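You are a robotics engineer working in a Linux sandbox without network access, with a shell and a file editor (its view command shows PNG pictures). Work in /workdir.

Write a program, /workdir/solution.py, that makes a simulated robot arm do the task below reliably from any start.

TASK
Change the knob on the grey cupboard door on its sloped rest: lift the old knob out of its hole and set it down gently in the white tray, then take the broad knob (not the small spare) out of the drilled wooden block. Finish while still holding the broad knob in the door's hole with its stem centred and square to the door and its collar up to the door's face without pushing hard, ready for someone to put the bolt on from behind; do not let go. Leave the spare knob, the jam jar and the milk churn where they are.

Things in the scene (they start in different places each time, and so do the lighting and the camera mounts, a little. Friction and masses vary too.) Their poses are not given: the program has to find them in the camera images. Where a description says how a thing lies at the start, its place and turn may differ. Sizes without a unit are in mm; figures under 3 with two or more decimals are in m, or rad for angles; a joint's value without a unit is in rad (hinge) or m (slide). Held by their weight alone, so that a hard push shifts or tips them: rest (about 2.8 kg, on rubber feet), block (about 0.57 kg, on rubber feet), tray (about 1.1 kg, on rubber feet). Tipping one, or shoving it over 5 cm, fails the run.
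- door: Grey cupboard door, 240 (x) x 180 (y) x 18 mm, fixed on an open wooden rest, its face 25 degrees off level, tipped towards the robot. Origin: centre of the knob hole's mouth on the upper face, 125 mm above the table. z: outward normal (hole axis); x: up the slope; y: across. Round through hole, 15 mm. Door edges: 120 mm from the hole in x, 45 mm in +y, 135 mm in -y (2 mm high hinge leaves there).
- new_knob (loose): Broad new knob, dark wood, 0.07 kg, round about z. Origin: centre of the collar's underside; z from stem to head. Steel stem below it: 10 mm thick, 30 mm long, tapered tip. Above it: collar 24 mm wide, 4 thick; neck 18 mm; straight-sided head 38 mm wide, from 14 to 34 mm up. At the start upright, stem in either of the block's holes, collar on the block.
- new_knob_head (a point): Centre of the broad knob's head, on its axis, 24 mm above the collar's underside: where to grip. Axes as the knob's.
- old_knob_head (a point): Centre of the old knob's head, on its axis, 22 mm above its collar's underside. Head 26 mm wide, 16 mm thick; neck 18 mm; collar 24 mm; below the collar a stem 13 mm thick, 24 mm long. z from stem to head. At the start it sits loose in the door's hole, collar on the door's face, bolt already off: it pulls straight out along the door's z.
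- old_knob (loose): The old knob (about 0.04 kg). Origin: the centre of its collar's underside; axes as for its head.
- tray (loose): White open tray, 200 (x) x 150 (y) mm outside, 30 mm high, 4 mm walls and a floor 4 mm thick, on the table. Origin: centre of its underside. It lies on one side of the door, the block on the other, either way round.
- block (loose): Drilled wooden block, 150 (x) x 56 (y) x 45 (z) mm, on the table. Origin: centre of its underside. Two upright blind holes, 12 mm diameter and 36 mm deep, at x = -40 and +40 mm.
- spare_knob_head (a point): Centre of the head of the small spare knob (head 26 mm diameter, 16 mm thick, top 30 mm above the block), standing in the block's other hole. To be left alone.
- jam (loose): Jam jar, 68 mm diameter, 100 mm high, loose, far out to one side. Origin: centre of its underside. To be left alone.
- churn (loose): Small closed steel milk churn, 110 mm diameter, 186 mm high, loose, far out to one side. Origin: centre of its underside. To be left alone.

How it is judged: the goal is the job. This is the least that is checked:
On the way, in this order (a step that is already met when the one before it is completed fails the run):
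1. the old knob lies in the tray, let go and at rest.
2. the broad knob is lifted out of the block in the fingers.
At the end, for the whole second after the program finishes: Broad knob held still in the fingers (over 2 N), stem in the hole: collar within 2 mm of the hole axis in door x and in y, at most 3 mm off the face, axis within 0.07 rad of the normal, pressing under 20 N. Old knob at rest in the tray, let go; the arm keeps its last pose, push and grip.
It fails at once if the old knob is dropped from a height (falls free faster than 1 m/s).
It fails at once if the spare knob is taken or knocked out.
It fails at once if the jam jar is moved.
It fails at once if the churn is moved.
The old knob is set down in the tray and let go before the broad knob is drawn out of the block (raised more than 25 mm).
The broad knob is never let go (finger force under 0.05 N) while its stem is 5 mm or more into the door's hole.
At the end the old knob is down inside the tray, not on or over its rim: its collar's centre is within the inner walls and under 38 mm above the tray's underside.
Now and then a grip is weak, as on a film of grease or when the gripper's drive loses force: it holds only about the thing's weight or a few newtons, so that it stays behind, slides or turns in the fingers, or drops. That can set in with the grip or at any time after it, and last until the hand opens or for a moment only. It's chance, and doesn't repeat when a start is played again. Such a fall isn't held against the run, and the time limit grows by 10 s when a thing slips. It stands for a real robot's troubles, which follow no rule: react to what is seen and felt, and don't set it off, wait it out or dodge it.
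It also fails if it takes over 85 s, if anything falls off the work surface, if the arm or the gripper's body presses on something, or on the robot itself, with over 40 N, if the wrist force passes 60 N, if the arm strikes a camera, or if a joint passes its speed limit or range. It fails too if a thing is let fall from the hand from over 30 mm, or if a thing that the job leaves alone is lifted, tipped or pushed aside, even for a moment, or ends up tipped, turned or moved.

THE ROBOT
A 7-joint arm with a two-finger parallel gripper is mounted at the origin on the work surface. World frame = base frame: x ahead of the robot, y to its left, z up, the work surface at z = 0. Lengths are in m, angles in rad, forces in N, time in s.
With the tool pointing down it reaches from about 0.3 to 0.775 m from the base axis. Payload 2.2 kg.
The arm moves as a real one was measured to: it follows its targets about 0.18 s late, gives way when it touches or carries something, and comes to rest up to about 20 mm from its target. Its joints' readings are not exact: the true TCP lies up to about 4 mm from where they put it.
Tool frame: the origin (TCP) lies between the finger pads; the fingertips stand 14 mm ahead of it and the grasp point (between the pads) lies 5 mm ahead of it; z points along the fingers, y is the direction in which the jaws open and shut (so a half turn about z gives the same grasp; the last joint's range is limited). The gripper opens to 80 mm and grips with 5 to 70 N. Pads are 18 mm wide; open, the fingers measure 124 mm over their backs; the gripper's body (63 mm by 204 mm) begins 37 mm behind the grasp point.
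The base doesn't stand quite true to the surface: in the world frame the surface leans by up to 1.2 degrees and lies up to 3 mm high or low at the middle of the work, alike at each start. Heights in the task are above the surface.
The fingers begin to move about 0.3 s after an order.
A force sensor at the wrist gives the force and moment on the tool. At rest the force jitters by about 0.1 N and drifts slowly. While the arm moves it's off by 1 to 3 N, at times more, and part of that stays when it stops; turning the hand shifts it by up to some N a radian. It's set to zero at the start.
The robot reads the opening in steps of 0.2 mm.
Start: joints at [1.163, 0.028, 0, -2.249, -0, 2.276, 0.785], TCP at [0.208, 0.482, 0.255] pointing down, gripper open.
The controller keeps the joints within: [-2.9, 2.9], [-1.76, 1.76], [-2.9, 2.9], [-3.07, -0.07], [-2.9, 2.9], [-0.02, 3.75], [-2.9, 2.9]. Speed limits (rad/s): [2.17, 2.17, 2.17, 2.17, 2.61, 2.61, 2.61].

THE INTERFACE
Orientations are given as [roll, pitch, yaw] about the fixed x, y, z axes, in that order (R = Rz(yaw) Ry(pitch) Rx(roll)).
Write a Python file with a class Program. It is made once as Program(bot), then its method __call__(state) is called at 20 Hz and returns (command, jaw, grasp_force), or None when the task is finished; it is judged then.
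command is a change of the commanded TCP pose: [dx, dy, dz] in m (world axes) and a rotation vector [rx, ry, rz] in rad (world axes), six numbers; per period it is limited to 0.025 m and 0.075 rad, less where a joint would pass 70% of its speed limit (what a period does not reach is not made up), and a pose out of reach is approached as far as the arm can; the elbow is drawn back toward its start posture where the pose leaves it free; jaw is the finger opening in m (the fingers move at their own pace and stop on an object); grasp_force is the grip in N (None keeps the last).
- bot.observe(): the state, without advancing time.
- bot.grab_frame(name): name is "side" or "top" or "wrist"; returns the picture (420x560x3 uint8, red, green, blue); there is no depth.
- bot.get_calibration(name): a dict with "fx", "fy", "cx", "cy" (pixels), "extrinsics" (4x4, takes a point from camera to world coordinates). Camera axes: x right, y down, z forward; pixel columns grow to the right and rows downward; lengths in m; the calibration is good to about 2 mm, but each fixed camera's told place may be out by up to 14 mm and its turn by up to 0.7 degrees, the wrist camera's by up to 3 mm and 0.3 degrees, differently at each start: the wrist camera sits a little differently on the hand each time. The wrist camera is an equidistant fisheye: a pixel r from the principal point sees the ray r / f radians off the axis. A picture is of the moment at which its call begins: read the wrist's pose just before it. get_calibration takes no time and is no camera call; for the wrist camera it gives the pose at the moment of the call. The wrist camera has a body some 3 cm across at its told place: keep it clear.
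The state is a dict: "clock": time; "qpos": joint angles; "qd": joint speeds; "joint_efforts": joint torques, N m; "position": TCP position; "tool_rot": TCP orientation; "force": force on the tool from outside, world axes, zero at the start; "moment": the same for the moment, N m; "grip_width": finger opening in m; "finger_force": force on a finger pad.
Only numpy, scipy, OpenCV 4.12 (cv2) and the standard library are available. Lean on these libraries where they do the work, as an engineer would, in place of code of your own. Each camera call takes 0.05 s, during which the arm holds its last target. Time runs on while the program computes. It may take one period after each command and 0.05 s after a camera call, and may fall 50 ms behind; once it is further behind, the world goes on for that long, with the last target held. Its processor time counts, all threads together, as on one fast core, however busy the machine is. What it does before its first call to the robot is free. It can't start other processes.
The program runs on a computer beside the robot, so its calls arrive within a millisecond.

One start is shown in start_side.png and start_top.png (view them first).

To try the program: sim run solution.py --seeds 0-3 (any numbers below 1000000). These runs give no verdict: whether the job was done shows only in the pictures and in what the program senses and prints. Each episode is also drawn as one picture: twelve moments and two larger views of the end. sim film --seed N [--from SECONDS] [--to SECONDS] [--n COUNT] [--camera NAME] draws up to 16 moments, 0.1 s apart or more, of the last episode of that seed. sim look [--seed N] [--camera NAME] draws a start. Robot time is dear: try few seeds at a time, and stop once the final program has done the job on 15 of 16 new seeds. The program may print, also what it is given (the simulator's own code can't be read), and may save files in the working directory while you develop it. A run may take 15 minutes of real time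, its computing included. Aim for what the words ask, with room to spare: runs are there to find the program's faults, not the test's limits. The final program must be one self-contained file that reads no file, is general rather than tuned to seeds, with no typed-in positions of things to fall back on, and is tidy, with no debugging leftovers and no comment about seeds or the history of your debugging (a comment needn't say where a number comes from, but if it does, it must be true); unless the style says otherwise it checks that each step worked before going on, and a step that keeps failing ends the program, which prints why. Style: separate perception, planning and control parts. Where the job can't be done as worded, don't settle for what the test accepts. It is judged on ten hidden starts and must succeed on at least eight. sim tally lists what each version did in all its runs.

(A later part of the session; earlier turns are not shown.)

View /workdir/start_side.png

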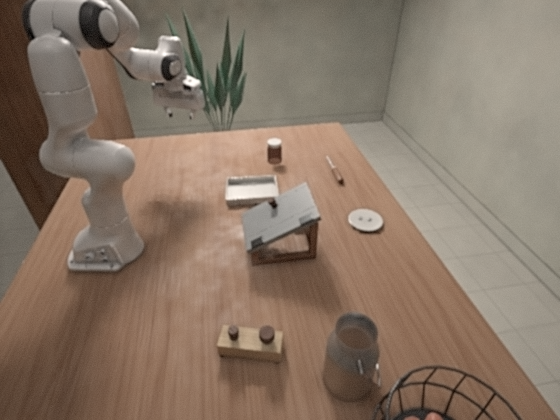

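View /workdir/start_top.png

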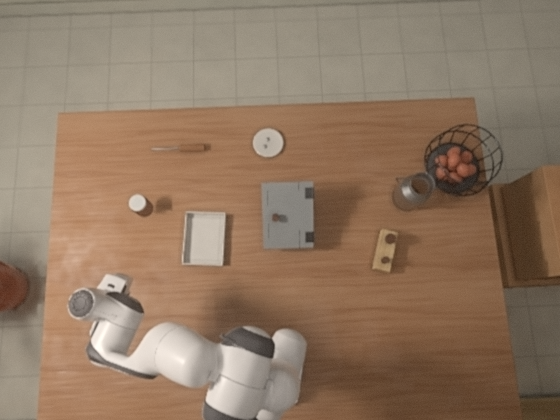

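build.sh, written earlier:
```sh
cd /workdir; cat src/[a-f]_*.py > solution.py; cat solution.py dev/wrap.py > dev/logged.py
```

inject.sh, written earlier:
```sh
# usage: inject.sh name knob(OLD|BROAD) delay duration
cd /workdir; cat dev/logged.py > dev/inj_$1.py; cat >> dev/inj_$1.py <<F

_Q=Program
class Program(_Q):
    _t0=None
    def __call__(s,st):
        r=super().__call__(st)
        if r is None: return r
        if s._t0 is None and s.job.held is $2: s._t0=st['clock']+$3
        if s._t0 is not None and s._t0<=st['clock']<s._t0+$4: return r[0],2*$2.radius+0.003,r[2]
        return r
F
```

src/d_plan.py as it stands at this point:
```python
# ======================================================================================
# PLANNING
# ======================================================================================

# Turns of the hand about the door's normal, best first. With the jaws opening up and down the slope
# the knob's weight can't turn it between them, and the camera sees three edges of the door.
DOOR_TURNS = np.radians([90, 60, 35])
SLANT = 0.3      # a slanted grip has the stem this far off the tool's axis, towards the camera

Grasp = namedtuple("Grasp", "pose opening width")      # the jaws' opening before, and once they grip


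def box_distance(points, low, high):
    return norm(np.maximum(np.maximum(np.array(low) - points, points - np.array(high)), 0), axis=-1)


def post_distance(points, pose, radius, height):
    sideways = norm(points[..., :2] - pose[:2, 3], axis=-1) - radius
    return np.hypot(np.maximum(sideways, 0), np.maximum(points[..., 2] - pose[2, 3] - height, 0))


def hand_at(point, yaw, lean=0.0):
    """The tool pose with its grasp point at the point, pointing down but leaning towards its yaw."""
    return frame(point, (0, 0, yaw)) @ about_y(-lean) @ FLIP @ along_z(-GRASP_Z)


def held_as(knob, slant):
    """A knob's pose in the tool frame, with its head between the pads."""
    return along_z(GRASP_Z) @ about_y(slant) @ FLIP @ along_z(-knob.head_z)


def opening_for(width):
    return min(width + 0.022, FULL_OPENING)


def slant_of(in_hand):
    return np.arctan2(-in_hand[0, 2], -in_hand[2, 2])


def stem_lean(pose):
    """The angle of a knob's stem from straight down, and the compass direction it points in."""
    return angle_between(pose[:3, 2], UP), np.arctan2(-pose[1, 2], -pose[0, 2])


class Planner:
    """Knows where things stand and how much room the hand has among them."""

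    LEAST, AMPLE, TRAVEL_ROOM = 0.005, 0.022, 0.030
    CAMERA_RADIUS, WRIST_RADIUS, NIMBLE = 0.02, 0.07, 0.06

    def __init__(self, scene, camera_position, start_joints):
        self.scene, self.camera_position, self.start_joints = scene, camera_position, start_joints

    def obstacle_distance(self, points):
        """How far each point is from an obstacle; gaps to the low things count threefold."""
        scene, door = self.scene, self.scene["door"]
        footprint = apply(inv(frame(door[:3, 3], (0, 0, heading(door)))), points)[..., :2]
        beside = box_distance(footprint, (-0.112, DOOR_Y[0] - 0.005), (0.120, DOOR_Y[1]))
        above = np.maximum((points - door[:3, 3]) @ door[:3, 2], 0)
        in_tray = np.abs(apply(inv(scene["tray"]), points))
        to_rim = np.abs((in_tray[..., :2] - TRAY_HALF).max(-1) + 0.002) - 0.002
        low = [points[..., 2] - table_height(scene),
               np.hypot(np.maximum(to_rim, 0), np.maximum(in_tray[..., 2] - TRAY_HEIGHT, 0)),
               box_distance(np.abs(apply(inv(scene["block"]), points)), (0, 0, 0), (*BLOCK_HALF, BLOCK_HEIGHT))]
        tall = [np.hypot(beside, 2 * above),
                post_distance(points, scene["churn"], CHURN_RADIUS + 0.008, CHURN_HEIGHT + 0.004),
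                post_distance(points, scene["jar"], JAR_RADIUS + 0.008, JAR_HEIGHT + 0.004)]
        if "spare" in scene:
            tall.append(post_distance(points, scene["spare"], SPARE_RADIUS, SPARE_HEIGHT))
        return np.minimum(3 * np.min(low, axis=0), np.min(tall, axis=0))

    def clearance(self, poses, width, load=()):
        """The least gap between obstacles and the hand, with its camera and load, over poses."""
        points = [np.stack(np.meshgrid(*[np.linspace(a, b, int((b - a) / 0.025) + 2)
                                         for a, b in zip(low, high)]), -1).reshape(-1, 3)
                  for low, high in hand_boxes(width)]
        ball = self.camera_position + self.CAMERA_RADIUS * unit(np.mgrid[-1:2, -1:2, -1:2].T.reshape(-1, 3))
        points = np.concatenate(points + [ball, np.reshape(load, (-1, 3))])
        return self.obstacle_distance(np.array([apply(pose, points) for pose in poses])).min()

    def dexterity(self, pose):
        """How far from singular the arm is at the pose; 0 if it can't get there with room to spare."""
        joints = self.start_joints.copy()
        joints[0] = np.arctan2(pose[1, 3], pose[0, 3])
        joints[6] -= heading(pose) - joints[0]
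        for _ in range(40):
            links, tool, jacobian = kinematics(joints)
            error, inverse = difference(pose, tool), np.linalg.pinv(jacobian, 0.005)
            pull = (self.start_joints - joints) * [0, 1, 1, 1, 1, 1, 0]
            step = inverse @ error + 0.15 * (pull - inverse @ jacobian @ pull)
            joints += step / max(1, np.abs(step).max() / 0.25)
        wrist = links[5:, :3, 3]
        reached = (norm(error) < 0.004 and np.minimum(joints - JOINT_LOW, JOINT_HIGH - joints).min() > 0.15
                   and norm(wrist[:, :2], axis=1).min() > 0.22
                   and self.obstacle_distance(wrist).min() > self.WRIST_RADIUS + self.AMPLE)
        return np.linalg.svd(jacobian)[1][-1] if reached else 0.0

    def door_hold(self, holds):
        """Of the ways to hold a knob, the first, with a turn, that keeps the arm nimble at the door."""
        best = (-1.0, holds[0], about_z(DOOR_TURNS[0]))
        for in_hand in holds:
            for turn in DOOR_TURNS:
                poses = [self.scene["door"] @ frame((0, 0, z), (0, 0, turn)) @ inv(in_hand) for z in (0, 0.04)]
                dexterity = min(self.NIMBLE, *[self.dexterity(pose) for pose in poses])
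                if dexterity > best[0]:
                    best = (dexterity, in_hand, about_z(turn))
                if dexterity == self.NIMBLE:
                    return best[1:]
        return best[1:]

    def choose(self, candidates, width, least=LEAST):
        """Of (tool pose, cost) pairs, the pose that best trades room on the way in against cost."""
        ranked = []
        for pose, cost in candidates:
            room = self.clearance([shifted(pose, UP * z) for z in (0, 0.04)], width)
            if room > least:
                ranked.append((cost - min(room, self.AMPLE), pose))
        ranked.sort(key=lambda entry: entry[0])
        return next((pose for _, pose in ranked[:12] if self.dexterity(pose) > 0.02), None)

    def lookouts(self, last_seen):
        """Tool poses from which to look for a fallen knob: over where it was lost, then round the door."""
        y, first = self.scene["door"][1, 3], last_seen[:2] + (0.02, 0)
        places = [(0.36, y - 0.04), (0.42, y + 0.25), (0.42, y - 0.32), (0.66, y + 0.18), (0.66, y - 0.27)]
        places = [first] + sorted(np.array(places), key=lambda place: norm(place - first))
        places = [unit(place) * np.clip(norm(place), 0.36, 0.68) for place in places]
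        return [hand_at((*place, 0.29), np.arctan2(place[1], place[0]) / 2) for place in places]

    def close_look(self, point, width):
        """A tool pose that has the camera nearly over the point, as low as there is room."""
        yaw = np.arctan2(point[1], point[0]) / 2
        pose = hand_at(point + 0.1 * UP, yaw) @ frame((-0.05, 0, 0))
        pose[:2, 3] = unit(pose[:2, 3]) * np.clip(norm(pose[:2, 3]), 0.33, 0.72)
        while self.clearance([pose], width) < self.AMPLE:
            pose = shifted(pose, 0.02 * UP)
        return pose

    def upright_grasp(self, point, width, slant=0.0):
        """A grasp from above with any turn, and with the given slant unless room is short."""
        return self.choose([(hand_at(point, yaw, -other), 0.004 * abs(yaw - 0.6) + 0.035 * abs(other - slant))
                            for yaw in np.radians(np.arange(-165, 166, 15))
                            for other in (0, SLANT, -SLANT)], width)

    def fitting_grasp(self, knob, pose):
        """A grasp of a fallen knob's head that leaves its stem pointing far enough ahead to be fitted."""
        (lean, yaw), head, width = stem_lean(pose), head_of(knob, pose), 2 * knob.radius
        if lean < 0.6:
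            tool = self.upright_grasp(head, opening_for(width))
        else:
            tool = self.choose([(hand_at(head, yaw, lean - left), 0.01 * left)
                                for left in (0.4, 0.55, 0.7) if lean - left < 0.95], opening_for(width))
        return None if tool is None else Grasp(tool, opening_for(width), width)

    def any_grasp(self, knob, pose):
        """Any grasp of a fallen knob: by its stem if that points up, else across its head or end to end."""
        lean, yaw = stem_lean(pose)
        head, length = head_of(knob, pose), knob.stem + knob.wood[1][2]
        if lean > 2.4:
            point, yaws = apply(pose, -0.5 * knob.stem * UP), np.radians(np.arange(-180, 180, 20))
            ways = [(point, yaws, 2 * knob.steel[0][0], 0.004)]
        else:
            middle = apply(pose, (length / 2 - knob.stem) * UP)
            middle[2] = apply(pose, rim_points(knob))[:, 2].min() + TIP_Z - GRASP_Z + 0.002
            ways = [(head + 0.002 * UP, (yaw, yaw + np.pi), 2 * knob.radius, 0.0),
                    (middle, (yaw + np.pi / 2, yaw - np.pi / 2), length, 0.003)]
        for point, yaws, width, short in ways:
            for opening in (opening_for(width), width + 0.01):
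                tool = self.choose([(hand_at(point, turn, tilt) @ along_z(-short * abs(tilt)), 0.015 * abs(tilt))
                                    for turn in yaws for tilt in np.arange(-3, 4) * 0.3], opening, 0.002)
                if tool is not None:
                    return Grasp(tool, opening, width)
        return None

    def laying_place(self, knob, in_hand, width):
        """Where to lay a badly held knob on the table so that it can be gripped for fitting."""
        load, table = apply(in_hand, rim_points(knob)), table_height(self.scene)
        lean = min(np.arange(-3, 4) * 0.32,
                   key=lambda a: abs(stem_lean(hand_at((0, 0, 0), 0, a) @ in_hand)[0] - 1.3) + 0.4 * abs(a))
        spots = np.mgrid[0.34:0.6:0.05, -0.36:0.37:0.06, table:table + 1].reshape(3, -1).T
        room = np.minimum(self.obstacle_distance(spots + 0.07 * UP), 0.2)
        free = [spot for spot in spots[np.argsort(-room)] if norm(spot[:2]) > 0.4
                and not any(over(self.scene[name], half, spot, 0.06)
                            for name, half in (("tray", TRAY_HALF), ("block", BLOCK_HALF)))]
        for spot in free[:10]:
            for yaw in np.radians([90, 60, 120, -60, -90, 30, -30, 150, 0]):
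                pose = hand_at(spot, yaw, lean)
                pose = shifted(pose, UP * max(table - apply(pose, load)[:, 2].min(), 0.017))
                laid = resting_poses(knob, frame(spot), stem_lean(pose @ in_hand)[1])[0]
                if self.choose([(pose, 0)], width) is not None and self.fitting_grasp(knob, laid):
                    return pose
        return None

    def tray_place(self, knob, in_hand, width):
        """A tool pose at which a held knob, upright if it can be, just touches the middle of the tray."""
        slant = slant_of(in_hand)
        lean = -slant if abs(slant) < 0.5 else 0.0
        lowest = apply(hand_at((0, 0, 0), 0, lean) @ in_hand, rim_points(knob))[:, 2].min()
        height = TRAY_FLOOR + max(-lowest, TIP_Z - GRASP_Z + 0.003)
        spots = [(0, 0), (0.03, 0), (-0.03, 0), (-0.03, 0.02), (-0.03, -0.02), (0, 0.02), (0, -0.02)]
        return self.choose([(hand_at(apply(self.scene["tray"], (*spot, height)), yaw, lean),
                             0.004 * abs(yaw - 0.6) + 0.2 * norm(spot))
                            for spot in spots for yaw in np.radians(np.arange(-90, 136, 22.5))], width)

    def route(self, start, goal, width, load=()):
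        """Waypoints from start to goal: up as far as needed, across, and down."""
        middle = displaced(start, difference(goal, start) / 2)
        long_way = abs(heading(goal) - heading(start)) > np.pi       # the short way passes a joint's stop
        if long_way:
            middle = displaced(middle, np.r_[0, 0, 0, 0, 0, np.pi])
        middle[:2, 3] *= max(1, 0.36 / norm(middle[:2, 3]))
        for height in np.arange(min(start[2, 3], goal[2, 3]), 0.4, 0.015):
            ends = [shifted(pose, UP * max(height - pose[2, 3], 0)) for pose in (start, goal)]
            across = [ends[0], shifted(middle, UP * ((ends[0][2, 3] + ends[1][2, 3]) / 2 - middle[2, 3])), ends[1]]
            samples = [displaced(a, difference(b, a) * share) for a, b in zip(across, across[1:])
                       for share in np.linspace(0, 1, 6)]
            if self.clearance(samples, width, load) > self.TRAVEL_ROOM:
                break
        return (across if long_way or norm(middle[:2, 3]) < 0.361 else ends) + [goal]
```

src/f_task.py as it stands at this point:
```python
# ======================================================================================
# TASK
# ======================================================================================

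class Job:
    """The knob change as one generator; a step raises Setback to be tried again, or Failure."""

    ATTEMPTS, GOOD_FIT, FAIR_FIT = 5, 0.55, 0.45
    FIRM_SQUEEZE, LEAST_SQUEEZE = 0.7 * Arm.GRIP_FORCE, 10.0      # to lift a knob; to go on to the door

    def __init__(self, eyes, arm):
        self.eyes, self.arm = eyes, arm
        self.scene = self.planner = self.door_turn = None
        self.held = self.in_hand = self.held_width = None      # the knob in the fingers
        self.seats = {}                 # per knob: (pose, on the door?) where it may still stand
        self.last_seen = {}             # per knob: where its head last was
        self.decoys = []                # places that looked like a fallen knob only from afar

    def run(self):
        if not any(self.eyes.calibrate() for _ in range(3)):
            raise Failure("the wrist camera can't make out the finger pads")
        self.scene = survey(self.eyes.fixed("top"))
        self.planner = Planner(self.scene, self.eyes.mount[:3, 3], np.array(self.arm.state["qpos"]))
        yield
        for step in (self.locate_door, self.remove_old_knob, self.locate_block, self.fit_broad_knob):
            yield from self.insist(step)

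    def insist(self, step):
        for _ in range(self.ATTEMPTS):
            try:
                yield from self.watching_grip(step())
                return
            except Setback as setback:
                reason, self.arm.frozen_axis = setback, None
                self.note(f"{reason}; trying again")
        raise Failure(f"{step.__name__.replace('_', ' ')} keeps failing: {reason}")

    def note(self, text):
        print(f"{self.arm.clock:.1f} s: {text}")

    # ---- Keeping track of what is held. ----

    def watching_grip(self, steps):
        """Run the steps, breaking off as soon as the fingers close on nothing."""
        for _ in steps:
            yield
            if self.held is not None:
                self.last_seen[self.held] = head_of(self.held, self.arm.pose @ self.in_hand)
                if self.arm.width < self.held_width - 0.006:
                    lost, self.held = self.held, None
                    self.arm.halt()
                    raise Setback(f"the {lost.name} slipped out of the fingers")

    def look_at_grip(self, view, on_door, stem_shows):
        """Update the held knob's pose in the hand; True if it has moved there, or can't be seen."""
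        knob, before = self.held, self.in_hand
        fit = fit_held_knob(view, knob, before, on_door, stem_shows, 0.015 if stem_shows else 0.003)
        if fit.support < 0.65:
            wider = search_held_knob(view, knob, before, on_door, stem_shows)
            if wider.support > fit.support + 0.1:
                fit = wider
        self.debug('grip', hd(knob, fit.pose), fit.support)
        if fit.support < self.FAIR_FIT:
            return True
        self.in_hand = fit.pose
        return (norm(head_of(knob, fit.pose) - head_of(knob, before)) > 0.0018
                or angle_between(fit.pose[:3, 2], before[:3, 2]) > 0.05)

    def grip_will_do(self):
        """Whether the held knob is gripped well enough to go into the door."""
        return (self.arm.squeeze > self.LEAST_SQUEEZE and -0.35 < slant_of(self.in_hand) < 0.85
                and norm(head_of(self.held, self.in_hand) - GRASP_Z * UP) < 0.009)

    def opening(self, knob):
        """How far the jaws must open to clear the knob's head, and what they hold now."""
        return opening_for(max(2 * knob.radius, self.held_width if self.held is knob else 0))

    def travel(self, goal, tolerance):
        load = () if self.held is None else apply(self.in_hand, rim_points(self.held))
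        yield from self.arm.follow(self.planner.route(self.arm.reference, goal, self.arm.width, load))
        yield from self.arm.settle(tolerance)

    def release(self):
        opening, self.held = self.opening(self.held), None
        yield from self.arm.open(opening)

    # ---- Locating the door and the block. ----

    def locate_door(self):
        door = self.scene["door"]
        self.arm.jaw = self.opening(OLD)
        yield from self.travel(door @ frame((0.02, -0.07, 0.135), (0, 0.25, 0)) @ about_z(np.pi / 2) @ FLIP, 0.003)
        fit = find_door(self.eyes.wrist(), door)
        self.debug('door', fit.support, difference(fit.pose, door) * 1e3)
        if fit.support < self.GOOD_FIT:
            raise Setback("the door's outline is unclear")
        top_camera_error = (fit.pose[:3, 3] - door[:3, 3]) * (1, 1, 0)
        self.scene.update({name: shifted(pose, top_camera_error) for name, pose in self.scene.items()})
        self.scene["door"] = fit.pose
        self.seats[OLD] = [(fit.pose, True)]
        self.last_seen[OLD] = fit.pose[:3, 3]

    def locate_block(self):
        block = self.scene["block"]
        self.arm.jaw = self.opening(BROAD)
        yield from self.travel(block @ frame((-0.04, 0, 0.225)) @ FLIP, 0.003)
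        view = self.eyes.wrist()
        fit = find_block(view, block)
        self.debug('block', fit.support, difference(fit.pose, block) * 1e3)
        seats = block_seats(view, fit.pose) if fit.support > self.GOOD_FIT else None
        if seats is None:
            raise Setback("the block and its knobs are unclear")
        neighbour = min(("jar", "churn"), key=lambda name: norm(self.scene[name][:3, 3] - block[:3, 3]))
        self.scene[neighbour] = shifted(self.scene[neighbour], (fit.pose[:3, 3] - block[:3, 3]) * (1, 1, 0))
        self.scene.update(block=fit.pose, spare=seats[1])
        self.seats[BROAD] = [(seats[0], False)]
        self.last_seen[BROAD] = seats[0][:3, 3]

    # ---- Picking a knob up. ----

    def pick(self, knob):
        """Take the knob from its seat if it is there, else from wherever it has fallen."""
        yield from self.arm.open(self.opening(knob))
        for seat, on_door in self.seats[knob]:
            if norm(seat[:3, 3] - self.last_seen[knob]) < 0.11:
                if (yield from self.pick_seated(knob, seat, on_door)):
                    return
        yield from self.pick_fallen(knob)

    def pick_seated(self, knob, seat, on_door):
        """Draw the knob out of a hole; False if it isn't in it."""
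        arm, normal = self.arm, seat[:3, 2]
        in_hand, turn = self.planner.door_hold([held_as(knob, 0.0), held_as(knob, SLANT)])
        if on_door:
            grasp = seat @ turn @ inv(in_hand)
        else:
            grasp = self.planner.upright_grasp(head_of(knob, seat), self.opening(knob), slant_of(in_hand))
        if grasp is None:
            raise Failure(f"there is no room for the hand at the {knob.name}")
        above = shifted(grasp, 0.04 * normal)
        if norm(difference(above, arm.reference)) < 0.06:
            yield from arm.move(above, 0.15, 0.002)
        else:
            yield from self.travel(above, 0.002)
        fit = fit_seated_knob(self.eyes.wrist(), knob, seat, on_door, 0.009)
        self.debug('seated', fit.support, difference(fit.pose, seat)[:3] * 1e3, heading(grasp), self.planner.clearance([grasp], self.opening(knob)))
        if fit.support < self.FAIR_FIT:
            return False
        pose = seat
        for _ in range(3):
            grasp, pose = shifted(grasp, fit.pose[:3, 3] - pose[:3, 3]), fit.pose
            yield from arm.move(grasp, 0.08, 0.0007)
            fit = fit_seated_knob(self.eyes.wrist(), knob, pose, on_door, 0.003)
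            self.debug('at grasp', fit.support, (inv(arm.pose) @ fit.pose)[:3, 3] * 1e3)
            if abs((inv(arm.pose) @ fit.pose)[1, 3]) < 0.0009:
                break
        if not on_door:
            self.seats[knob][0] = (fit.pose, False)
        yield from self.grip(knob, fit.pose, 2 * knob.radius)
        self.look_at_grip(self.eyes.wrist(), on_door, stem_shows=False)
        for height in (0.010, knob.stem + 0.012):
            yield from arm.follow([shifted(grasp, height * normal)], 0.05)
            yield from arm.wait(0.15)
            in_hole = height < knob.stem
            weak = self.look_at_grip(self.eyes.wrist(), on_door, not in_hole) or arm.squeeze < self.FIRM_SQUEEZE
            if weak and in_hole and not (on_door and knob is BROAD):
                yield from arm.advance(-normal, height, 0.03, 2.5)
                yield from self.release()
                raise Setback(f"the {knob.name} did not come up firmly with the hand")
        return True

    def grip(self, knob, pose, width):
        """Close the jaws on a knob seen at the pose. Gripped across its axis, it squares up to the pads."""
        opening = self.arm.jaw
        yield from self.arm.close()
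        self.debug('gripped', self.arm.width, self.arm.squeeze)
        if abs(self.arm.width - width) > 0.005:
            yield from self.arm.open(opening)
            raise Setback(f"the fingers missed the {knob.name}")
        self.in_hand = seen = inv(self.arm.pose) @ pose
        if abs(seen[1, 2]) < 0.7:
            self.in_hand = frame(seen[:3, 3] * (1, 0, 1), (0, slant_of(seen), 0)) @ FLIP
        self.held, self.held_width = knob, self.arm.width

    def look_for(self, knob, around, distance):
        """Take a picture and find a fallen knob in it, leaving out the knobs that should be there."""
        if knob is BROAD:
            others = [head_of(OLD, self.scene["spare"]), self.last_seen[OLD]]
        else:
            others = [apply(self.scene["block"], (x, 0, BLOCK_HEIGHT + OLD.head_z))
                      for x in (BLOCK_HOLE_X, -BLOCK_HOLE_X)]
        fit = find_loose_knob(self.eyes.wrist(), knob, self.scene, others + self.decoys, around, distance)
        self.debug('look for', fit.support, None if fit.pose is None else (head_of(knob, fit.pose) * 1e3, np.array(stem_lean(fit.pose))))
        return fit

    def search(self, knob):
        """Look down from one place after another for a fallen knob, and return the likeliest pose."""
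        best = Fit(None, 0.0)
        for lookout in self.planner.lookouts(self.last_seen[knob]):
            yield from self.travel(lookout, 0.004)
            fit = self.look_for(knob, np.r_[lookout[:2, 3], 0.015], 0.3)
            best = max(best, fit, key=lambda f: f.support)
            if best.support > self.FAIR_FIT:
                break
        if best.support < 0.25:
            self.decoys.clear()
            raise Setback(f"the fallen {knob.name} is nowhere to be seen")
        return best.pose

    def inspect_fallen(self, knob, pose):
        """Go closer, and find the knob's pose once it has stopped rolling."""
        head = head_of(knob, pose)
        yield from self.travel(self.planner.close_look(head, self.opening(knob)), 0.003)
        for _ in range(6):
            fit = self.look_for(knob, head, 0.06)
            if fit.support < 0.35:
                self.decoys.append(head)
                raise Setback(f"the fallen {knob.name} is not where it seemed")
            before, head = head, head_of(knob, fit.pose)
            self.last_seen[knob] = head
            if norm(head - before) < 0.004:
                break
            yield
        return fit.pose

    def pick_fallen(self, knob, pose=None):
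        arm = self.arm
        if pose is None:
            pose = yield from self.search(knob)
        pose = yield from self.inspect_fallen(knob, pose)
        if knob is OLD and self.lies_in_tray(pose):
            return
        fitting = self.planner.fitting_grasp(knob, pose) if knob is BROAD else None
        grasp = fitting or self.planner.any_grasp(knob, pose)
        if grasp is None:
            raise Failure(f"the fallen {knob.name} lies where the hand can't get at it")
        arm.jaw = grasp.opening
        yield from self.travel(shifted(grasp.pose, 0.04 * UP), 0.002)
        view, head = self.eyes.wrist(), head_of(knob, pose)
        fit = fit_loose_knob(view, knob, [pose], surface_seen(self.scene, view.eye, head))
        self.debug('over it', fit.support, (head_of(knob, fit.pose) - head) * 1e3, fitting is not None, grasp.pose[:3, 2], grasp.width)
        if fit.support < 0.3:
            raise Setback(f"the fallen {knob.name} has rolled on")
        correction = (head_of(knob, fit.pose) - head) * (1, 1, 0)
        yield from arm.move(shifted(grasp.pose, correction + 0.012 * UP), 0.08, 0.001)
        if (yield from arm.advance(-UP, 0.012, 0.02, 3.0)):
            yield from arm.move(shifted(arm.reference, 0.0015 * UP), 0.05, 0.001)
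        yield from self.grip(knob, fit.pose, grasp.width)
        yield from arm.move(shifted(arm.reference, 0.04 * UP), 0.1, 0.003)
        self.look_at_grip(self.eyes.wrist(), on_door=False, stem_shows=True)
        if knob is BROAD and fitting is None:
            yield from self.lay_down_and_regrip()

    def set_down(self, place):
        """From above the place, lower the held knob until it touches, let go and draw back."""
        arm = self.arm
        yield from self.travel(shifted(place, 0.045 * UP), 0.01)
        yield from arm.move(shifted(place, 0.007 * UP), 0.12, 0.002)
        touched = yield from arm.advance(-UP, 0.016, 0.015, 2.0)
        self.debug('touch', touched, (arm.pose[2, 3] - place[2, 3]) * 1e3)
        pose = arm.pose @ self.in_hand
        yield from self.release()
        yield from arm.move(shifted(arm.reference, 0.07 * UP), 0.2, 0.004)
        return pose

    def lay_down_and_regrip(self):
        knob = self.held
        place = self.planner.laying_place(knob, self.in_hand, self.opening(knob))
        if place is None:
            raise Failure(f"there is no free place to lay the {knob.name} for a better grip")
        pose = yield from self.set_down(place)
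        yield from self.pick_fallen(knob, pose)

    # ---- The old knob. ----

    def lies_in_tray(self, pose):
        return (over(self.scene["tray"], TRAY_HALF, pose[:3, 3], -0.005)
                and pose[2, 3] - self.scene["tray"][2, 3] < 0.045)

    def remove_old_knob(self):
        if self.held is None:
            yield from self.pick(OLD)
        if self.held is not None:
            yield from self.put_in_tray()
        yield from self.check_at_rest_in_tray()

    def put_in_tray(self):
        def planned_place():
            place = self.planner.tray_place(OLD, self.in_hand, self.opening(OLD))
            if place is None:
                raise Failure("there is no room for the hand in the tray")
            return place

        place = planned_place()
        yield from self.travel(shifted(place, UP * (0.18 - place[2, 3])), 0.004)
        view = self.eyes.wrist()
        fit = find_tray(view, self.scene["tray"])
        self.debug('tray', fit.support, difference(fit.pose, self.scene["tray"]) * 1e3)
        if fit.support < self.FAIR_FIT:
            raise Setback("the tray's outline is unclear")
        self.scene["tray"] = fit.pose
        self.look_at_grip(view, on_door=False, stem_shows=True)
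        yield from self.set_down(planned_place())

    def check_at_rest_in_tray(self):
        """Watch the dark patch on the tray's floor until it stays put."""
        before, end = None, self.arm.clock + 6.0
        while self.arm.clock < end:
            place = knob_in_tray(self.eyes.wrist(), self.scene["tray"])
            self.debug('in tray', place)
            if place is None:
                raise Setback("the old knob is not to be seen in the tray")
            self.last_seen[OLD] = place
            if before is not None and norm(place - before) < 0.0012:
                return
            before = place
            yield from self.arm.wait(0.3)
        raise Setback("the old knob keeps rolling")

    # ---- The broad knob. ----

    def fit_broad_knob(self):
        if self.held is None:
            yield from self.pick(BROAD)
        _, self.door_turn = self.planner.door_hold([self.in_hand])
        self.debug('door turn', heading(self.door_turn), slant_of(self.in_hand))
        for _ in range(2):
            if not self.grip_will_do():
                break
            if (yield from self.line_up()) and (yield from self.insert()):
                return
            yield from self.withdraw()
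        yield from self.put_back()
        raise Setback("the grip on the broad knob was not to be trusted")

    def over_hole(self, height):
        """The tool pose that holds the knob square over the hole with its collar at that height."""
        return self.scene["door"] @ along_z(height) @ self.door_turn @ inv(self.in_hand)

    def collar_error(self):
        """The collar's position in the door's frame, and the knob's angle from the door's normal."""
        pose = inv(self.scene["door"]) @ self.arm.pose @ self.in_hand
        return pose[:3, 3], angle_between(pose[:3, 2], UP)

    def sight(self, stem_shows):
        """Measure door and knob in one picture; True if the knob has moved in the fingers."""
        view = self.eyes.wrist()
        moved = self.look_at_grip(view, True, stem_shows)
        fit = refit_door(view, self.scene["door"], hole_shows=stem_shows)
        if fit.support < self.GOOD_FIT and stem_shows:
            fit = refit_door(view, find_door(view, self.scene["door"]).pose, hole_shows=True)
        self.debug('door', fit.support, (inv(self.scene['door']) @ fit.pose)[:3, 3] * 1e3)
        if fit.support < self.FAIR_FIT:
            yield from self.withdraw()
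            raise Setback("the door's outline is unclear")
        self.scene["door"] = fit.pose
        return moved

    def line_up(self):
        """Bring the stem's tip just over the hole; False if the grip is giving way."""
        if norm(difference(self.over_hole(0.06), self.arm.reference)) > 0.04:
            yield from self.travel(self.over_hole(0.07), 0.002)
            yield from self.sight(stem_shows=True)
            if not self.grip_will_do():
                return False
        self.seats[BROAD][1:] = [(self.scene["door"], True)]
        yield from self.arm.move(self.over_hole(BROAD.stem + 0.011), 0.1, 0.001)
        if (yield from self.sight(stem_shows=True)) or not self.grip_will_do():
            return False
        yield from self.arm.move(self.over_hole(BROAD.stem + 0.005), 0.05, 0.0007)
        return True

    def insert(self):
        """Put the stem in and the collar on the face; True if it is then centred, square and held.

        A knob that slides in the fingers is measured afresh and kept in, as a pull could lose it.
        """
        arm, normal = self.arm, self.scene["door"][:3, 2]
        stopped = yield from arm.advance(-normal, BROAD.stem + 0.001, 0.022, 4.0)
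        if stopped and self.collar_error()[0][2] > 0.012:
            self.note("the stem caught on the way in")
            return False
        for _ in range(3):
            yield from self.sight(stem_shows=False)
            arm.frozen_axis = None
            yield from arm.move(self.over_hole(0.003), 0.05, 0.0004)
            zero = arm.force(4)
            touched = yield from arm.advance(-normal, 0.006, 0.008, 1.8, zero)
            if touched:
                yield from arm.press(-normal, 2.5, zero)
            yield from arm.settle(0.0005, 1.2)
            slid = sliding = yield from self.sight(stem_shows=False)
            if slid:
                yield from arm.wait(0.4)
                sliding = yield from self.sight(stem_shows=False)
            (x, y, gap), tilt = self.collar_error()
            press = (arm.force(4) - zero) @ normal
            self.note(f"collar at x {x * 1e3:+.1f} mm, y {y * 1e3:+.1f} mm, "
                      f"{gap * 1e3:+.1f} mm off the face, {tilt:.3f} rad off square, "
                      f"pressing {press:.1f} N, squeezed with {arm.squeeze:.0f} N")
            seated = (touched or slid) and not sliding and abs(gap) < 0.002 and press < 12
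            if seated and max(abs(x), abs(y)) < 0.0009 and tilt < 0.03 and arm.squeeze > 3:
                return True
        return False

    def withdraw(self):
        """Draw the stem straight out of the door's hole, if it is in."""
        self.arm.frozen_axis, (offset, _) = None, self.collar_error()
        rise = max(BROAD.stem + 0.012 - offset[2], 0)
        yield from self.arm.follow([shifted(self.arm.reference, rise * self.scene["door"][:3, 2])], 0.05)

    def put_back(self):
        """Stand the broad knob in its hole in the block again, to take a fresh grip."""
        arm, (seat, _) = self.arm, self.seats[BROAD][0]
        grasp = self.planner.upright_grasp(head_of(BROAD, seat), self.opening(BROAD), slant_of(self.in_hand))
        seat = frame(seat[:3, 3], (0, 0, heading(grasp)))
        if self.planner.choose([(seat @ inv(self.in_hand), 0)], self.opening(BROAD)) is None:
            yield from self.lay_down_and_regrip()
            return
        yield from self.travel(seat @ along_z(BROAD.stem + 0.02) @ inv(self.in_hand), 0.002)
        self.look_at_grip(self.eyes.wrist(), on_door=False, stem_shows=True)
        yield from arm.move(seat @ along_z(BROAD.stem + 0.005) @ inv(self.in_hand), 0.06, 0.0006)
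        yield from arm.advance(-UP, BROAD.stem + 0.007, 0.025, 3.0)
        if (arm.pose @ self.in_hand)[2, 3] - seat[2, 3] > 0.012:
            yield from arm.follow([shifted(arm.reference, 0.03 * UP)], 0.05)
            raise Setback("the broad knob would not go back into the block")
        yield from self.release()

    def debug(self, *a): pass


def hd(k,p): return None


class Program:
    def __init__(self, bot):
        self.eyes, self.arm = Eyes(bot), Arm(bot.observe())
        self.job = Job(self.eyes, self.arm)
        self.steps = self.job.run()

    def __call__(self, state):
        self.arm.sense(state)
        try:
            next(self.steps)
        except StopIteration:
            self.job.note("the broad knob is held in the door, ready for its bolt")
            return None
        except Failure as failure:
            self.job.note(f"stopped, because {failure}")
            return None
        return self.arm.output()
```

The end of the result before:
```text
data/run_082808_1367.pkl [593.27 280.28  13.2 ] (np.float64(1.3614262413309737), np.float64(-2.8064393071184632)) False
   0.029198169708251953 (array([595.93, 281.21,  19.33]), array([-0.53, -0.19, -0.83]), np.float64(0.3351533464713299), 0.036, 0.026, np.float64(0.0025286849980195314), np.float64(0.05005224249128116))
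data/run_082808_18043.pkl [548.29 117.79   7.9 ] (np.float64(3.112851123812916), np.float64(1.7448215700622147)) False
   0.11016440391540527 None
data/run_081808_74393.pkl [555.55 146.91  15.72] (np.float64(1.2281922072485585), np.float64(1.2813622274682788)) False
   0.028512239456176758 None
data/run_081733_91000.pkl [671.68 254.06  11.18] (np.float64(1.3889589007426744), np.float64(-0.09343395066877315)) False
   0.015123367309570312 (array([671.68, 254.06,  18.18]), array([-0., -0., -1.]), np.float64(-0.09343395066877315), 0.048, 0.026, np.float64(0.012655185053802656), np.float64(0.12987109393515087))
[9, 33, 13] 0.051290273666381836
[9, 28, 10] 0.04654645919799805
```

```bash
cd /workdir && python3 - <<'E'
def sub(a,b,new,s): 
    i=s.index(a); j=s.index(b,i) if b else len(s); return s[:i]+new+s[j:]
s=open('src/d_plan.py').read()
s=sub('    def fitting_grasp','    def laying_place','''    def fitting_grasp(self, knob, pose):
        """A grasp of a fallen knob's head that leaves its stem pointing far enough ahead to be fitted."""
        (lean, yaw), head, width = stem_lean(pose), head_of(knob, pose), 2 * knob.radius
        if lean < 0.6:
            tool = self.upright_grasp(head, opening_for(width))
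        else:
            tool = self.choose([(hand_at(head + 0.002 * UP, yaw + skew, lean - slant), 0.02 * (slant + abs(skew)))
                                for slant in (SLANT, 0.45, 0.6) for skew in (0, 0.3, -0.3)
                                if lean - slant < 1.0], opening_for(width))
        return None if tool is None else Grasp(tool, opening_for(width), width)

    def any_grasp(self, knob, pose):
        """Any grasp of a fallen knob: by its stem if that points up, else across its head or end to end.

        The jaws may be askew to the head, as closing them swings it round.
        """
        (lean, yaw), length = stem_lean(pose), knob.stem + knob.wood[1][2]
        if lean > 2.4:
            ways = [(apply(pose, -0.5 * knob.stem * UP), np.radians(np.arange(0, 180, 15)), 2 * knob.steel[0][0])]
        else:
            middle = apply(pose, (length / 2 - knob.stem) * UP)
            middle[2] = apply(pose, rim_points(knob))[:, 2].min() + TIP_Z - GRASP_Z + 0.003
            head = head_of(knob, pose) + 0.002 * UP
            ways = [(head, [yaw], 2 * knob.radius), (head, yaw + np.array([-0.5, -0.25, 0.25, 0.5]), 2 * knob.radius),
                    (middle, [yaw + np.pi / 2], length)]
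        for point, yaws, width in ways:
            candidates = [(hand_at(point, turn + flip, tilt) @ along_z(-0.004 * abs(tilt)), 0.015 * abs(tilt))
                          for turn in yaws for flip in (0, np.pi) for tilt in np.arange(-3, 4) * 0.32]
            for opening in (opening_for(width), width + 0.012):
                tool = self.choose(candidates, opening, least=0.002)
                if tool is not None:
                    return Grasp(tool, opening, width)
        return None

''',s)
open('src/d_plan.py','w').write(s)
s=open('src/f_task.py').read()
s=s.replace("slant_of(self.in_hand) < 0.85","slant_of(self.in_hand) < 0.75")
open('src/f_task.py','w').write(s)
E
sh build.sh; python3 /tmp/w.py
```

```text
data/run_082808_1367.pkl [593.27 280.28  13.2 ] (np.float64(1.3614262413309737), np.float64(-2.8064393071184632)) False
   0.0881035327911377 (array([593.27, 280.28,  20.2 ]), array([ 0., -0., -1.]), np.float64(0.08515334647132987), 0.048, 0.026, np.float64(0.011728322432655786), np.float64(0.16793683609069998))
data/run_082808_18043.pkl [548.29 117.79   7.9 ] (np.float64(3.112851123812916), np.float64(1.7448215700622147)) False
   0.13288593292236328 None
data/run_081808_74393.pkl [555.55 146.91  15.72] (np.float64(1.2281922072485585), np.float64(1.2813622274682788)) False
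   0.05889630317687988 (array([555.14, 148.84,  23.68]), array([ 0.07, -0.31, -0.95]), np.float64(1.7813622274682788), 0.06, 0.038, np.float64(0.019678704792381055), np.float64(0.19076388886740173))
   lay 0.027446746826171875 (array([590.  , 301.57,  27.37]), array([ 0.  , -0.31, -0.95]), np.float64(1.5707963267948966), (np.float64(1.2281922072485585), np.float64(1.0707963267948966)))
data/run_081733_91000.pkl [671.68 254.06  11.18] (np.float64(1.3889589007426744), np.float64(-0.09343395066877315)) False
   0.01362156867980957 (array([671.68, 254.06,  18.18]), array([-0., -0., -1.]), np.float64(-0.09343395066877315), 0.048, 0.026, np.float64(0.012655185053802656), np.float64(0.12987109393515087))
[17, 36, 2] 0.09639310836791992
[12, 32, 3] 0.10111737251281738
```

```bash
cd /workdir && python3 - <<'E'
def sub(a,b,new,s): 
    i=s.index(a); j=s.index(b,i) if b else len(s); return s[:i]+new+s[j:]
s=open('src/f_task.py').read()
s=s.replace('''            yield
        return fit.pose
''','''            yield
        for name, find in (("tray", find_tray), ("block", find_block)):      # it may lie against one
            if norm(self.scene[name][:3, 3] - head) < 0.17:
                neighbour = find(self.eyes.wrist(), self.scene[name])
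                self.debug(name, neighbour.support, difference(neighbour.pose, self.scene[name]) * 1e3)
                if neighbour.support > 0.7:
                    self.scene[name] = neighbour.pose
        return fit.pose
''')
s=sub('        correction = (head_of','        yield from self.grip(knob, fit.pose, grasp.width)','''        goal = shifted(grasp.pose, (head_of(knob, fit.pose) - head) * (1, 1, 0))
        yield from arm.move(shifted(goal, 0.03 * UP), 0.08, 0.001)
        if (yield from arm.advance(-UP, 0.03, 0.03, 3.5)):
            short = arm.pose[2, 3] - goal[2, 3]
            yield from arm.move(shifted(arm.reference, 0.0015 * UP), 0.05, 0.001)
            if short > 0.009:
                raise Setback(f"the fingers were stopped above the fallen {knob.name}")
''',s)
open('src/f_task.py','w').write(s)
E
sh build.sh; sed -i 's#cat dev/logged.py >#cat dev/logged_h.py >#' dev/inject.sh; sh dev/inject.sh a OLD 2.3 0.5; sh dev/inject.sh b BROAD 2.3 0.4
(sim run dev/inj_a.py --seeds 13,16 > /tmp/a.txt 2>&1 &  sim run dev/inj_b.py --seeds 14,17 > /tmp/b.txt 2>&1 & wait); tail -n 200 /tmp/a.txt /tmp/b.txt | grep -v 'in tray'
```

```text
==> /tmp/a.txt <==
seed 13: ran (54.18 s, 0.93 s of it while the program computed)
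  peaks (forces smoothed over 0.04 s; joint_speed as a share of its limit): {'wrist_N': 3.49, 'joint_speed': 0.4}
  printed:
    /workdir/data/run_083202_71903.pkl
       3.4 door 1.0 [ -2.22 -13.75  -3.76 -13.63  -1.23 -91.06]
       5.0 seated 0.886 [-2.55  3.67 -1.85] 1.375 0.026
       6.5 at grasp 0.915 [ 0.07 -0.39 26.99]
       7.3 gripped 0.025 39.996
       7.3 grip [ 0.4 -0.4 -1.2  0.4 -0.4] 1.0
       7.9 grip [ 0.7 -0.3 -1.4  0.5 -0.3] 1.0
       8.9 grip [ 0.2 -0.3 -1.1  1.3 12. ] 0.923
    10.6 s: the old knob slipped out of the fingers; trying again
       12.7 look for 0.883 (array([671.61, 248.15,  14.28]), array([ 1.38, -0.11]))
       14.9 look for 0.76 (array([671.54, 254.51,  12.86]), array([ 1.38, -0.04]))
       15.1 look for 0.745 (array([671.63, 254.43,  12.31]), array([ 1.39, -0.04]))
       16.9 over it 0.787 [-1.9   2.23 -4.55] False [-0. -0. -1.] 0.026
       19.7 gripped 0.025 40.0
       20.6 grip [  -0.2    0.     6.6    0.1 1436.5] 0.756
       22.6 tray 0.873 [-9.07  1.77 -5.25 -0.71 -1.17  0.94]
       22.6 grip [   0.    -0.2    6.7    0.6 1478.8] 0.916
       25.5 touch True -0.146
       30.2 block 0.951 [-13.03  -1.01  -0.32  -0.08  -0.07 -16.16]
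       32.0 seated 0.944 [ 0.59  3.74 -0.14] 0.524 0.029
       33.7 at grasp 0.748 [ 0.32 -0.51 29.03]
       34.5 gripped 0.037 39.975
       34.5 grip [ 0.9 -0.  -0.1  0.  -0.2] 0.833
       35.0 grip [ 0.9 -0.  -0.2 -0.2 -0.2] 0.875
       36.2 grip [ 0.8 -0.  -0.2 -0.3  1.7] 0.792
       36.2 door turn 1.571 0.002
       38.5 grip [ 0.2  0.1  0.2 -0.8  4.5] 0.981
       38.5 door 0.915 [-1.89  4.57  0.25]
       39.3 grip [-0.1  0.   0.5 -1.8 13.1] 0.935
       39.3 door 0.959 [-0.52  0.12  0.23]
       41.8 grip [-0.1 -0.   0.5 -1.5 13.2] 0.987
       41.8 door 0.969 [-0.47  0.05  0.36]
       44.8 grip [-0.1 -0.   0.5 -1.1 13.3] 0.96
       44.8 door 0.958 [-0.06  0.1   0.08]
    44.8 s: collar at x +0.3 mm, y -0.1 mm, +0.6 mm off the face, 0.000 rad off square, pressing 2.3 N, squeezed with 40 N
       44.8 mount [ 81.87  -3.13 -77.17] [ 82.69  -2.15 -77.93]
       52.9 HAPTIC [ 2.5  -3.06  2.79 -2.86] true axis at [-0.28 -0.03]
    52.9 s: the broad knob is held in the door, ready for its bolt
seed 16: ran (56.93 s, 0.97 s of it while the program computed)
  peaks (forces smoothed over 0.04 s; joint_speed as a share of its limit): {'wrist_N': 3.09, 'joint_speed': 0.58}
  printed:
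    /workdir/data/run_083202_69423.pkl
       3.1 door 0.986 [ 16.17  11.42  -2.52 -18.88   3.93 -31.52]
       4.5 seated 1.0 [-5.34  3.96 -2.61] 1.435 0.026
       6.2 at grasp 0.991 [-0.27 -0.75 26.53]
       7.0 gripped 0.025 39.998
       7.0 grip [ 0.4 -0.3 -1.5  0.2  0.8] 0.986
       7.5 grip [ 0.9 -0.3 -1.8  0.3  1.1] 1.0
       8.5 grip [ 0.5 -0.3 -1.7  0.2 16.2] 0.926
    10.2 s: the old knob slipped out of the fingers; trying again
       12.3 look for 0.726 (array([532.92, 237.11,  14.19]), array([ 1.37, -2.89]))
       14.7 look for 0.738 (array([534.76, 240.31,  13.27]), array([ 1.39, -3.  ]))
       17.4 over it 0.593 [ 6.2  -2.08 -1.49] False [-0.59 -0.09 -0.8 ] 0.026
       20.3 gripped 0.024 39.949
       21.2 grip [  -3.7    0.1   17.3    0.2 -548.2] 0.939
       23.6 tray 0.905 [ -2.18   2.66  -4.85  -0.95  -0.91 -70.18]
       23.6 grip [  -1.7   -0.    14.6    0.2 -566.2] 1.0
       27.0 touch False -8.705
       32.3 block 0.988 [-9.97 -6.64  1.36 -0.1   0.14 23.  ]
       34.1 seated 0.962 [2.64 3.14 0.47] 0.524 0.044
       36.0 at grasp 0.924 [ 0.83 -0.4  28.47]
       36.8 gripped 0.037 39.989
       36.8 grip [ 1.3 -0.1 -1.  -0.1 -1.6] 0.973
       37.4 grip [ 1.3 -0.2 -1.  -0.3 -2.3] 0.945
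       38.6 grip [  1.6  -0.1  -1.1  -0.9 -15.5] 0.99
       38.6 door turn 1.571 -0.015
       41.1 grip [  1.3  -0.1  -1.2  -1.  -11.6] 0.971
       41.1 door 0.888 [-3.76  5.43  1.47]
       42.4 grip [  1.   -0.1  -0.6  -1.  -15.3] 0.913
       42.4 door 0.902 [-0.78 -0.03  0.43]
       44.9 grip [  1.1  -0.2  -0.6  -0.9 -15.9] 1.0
       44.9 door 0.887 [-0.88 -0.45  0.05]
       48.5 grip [  1.   -0.2  -0.6  -0.9 -16.4] 1.0
       48.5 door 0.895 [-0.33 -0.12 -0.06]
    48.5 s: collar at x +0.9 mm, y +0.3 mm, +0.6 mm off the face, 0.001 rad off square, pressing 2.8 N, squeezed with 40 N
       48.5 mount [ 83.21  -1.2  -76.75] [ 82.69  -2.15 -77.94]
       55.6 HAPTIC [ 2.34 -3.1   2.9  -2.96] true axis at [-0.38 -0.03]
    55.6 s: the broad knob is held in the door, ready for its bolt
seed 13 drawn, picture: /workdir/pics/film_22_13.png
seed 16 drawn, picture: /workdir/pics/film_22_16.png
2 run

==> /tmp/b.txt <==
seed 14: stopped at 85.00 s: out of time (85.0 s, 2.77 s of it while the program computed)
  peaks (forces smoothed over 0.04 s; joint_speed as a share of its limit): {'wrist_N': 4.35, 'joint_speed': 0.69}
  printed:
    /workdir/data/run_083202_3417.pkl
       3.5 door 1.0 [  7.86 -17.99  -3.32 -10.99   5.61 -90.85]
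       4.8 seated 0.941 [-0.7   3.85 -0.53] 1.794 0.026
       6.4 at grasp 0.962 [ 0.47  0.13 27.47]
       7.2 gripped 0.025 39.998
       7.2 grip [ 1.1 -0.1 -0.6 -0.3  0.6] 0.971
       7.7 grip [ 1.3 -0.1 -0.8 -0.4  0.9] 0.986
       8.7 grip [ 1.  -0.1 -0.6  0.2 16.5] 0.894
       10.9 tray 0.945 [-10.52   0.3    0.4   -1.55   0.21  23.42]
       10.9 grip [ 1.6 -0.2 -1.2  0.3  6. ] 0.935
       13.8 touch True -0.001
       19.0 block 1.0 [  8.72   3.76  -3.97   0.03  -0.23 -59.75]
       20.6 seated 0.8 [-3.21  3.92 -0.51] 0.524 0.042
       22.2 at grasp 0.709 [-0.11 -1.02 29.34]
       22.6 at grasp 0.735 [-0.33 -0.23 28.91]
       23.4 gripped 0.037 39.937
       23.4 grip [ 0.1  0.1 -0.7 -0.4 -0.1] 0.878
       23.9 grip [ 0.1  0.1 -0.7 -1.  -0.2] 0.878
       25.1 grip [ 0.4  0.1 -1.  -1.8 -3.3] 0.819
       25.1 door turn 1.571 -0.003
    26.6 s: the broad knob slipped out of the fingers; trying again
       29.4 look for 0.79 (array([551.67, 158.84,  16.54]), array([1.22, 1.98]))
       31.4 look for 0.626 (array([549.72, 163.93,  16.21]), array([1.23, 2.01]))
       31.5 look for 0.609 (array([549.68, 163.85,  16.26]), array([1.24, 2.01]))
       35.3 over it 0.514 [-0.6   2.93  0.48] False [ 0.14 -0.28 -0.95] 0.038
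       38.1 gripped 0.037 39.994
       39.1 grip [   1.8   -0.4    2.3    3.3 1537.3] 0.765
       42.7 touch True -3.628
       46.2 look for 0.639 (array([590.05, 299.22,  14.88]), array([1.24, 1.56]))
       46.2 block 0.841 [ 0.08  4.26 -3.17 -0.44  0.13 -1.33]
       48.8 over it 0.721 [-2.67  5.91  0.03] True [ 0.18  0.57 -0.8 ] 0.038
       51.7 gripped 0.04 40.0
       52.8 grip [ -3.7   0.4   1.7  -0.3 600.7] 0.193
       52.8 door turn 1.571 0.594
       55.9 grip [ -2.5   0.1   1.    0.2 599.4] 0.182
       55.9 door 0.937 [3.72 3.72 0.33]
       57.5 grip [  9.2   0.5  -3.8  -0.1 713.1] 0.321
       57.5 door 0.86 [-0.78  0.4   0.03]
       58.1 grip [ -1.7   0.1  -0.1   0.4 591.5] 0.213
       58.1 door 0.865 [-0.07  0.13  0.1 ]
       61.7 grip [ -1.5   0.3   0.5   1.6 610.3] 0.269
    64.7 s: the broad knob would not go back into the block; trying again
       64.7 door turn 1.571 0.594
       67.6 grip [ -3.4  -0.3  12.3   0.1 233.9] 0.366
       67.6 door 0.977 [ 0.74 -0.26  0.16]
       69.1 grip [ -1.6   0.1  -0.4  -0.5 585.7] 0.214
       69.1 door 0.91 [-0.8   0.31 -0.04]
       69.7 grip [  9.5  -0.3  -4.2  -0.4 705.8] 0.356
       69.7 door 0.914 [-0.03  0.03  0.04]
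       73.4 grip [  1.   -0.9   4.4  -1.1 595.1] 0.356
    76.3 s: the broad knob would not go back into the block; trying again
       76.3 door turn 1.571 0.594
       79.3 grip [ -3.1  -0.4  11.8   0.  230.8] 0.336
       79.3 door 0.986 [ 0.79 -0.25  0.11]
       80.7 grip [ -1.6  -0.1  -0.8   0.2 582.1] 0.201
       80.7 door 0.901 [-0.79  0.32 -0.06]
       81.3 grip [ 10.2  -0.3  -5.1  -1.1 694.1] 0.318
       81.3 door 0.919 [-0.01 -0.   -0.  ]
seed 17: ran (75.98 s, 1.02 s of it while the program computed)
  peaks (forces smoothed over 0.04 s; joint_speed as a share of its limit): {'wrist_N': 3.45, 'joint_speed': 0.72}
  printed:
    /workdir/data/run_083202_58051.pkl
       3.7 door 0.993 [ 25.72 -18.44  -3.23 -18.43   6.88 -19.14]
       5.1 seated 0.99 [-1.7   4.48 -1.46] 1.447 0.026
       6.6 at grasp 1.0 [ 0.01 -0.09 27.08]
       7.4 gripped 0.025 40.0
       7.4 grip [ 0.8 -0.  -1.1  0.1 -0.1] 1.0
       7.9 grip [ 0.8 -0.  -1.1  0.1 -0. ] 1.0
       8.9 grip [ 0.4 -0.  -1.   0.4 24.2] 1.0
       11.5 tray 0.909 [-9.18 -4.56  1.82 -0.34  1.26 30.66]
       11.5 grip [ 1.1  0.1 -1.5  0.9 16.3] 0.967
       14.3 touch True -0.603
       19.2 block 1.0 [-3.74  2.68 -2.14 -0.05  0.13 35.88]
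       20.8 seated 0.729 [-1.91  4.23 -0.39] 0.524 0.041
       22.6 at grasp 0.797 [ 0.28 -1.51 28.47]
       23.2 at grasp 0.846 [ 0.08 -0.27 28.28]
       24.0 gripped 0.037 39.981
       24.0 grip [ 0.3  0.1 -0.9 -0.  -0.1] 0.904
       24.5 grip [ 0.1  0.1 -0.8 -0.   0. ] 0.892
       25.7 grip [ 0.5  0.2 -1.  -1.4  0. ] 0.933
       25.7 door turn 1.571 0.0
    27.1 s: the broad knob slipped out of the fingers; trying again
       30.0 look for 0.799 (array([427.77, 104.44,  19.15]), array([ 1.25, -2.62]))
       32.4 look for 0.773 (array([420.97, 106.19,  17.58]), array([ 1.25, -2.56]))
       32.5 look for 0.787 (array([420.72, 106.42,  17.75]), array([ 1.25, -2.55]))
       32.5 block 0.947 [ 0.04  4.46 -1.85 -0.67  0.3   7.48]
       34.1 over it 0.635 [-0.83  2.61 -1.09] False [ 0. -0. -1.] 0.038
       36.9 gripped 0.037 39.968
       37.9 grip [    0.5     0.2     1.3    -0.1 -1269.7] 0.967
       41.8 touch True 3.012
       45.0 look for 0.817 (array([ 338.58, -241.99,   19.67]), array([1.23, 2.08]))
       48.7 over it 0.844 [-5.12 -1.21 -0.31] True [-0.4  0.7 -0.6] 0.038
       51.7 gripped 0.037 39.97
       52.9 grip [  0.1   0.2   0.5  -3.1 296.4] 0.852
       52.9 door turn 1.571 0.296
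       56.1 grip [  0.5   0.1   0.3  -4.7 295.5] 0.769
       56.1 door 0.889 [0.3  4.49 1.05]
       57.6 grip [  0.2   0.    0.8  -5.5 298. ] 0.818
       57.6 door 0.874 [-0.88  0.45 -0.05]
       60.1 grip [  0.4   0.    0.5  -5.5 297.1] 0.976
       60.1 door 0.799 [-1.37  0.17  0.13]
       63.0 grip [ -0.1   0.    0.9  -5.6 295.6] 0.989
       63.0 door 0.824 [-0.53 -0.02 -0.08]
    63.0 s: collar at x +1.0 mm, y -0.6 mm, +0.1 mm off the face, 0.003 rad off square, pressing 2.4 N, squeezed with 40 N
       63.0 grip [ -0.1   0.    0.9  -5.7 294.1] 0.989
       63.0 door 0.863 [-0.07  0.05  0.07]
       66.9 grip [ -0.1  -0.    0.9  -5.7 292.8] 0.989
       66.9 door 0.941 [-0.11  0.11  0.19]
    66.9 s: collar at x +0.2 mm, y -0.3 mm, -0.2 mm off the face, 0.003 rad off square, pressing 2.5 N, squeezed with 40 N
       66.9 mount [ 80.04  -0.97 -76.78] [ 82.69  -2.15 -77.94]
       74.7 HAPTIC [ 3.43 -2.06  2.27 -3.69] true axis at [ 0.69 -0.71]
    74.7 s: the broad knob is held in the door, ready for its bolt
seed 14 drawn, picture: /workdir/pics/film_24_14.png
seed 17 drawn, picture: /workdir/pics/film_24_17.png
2 run
```

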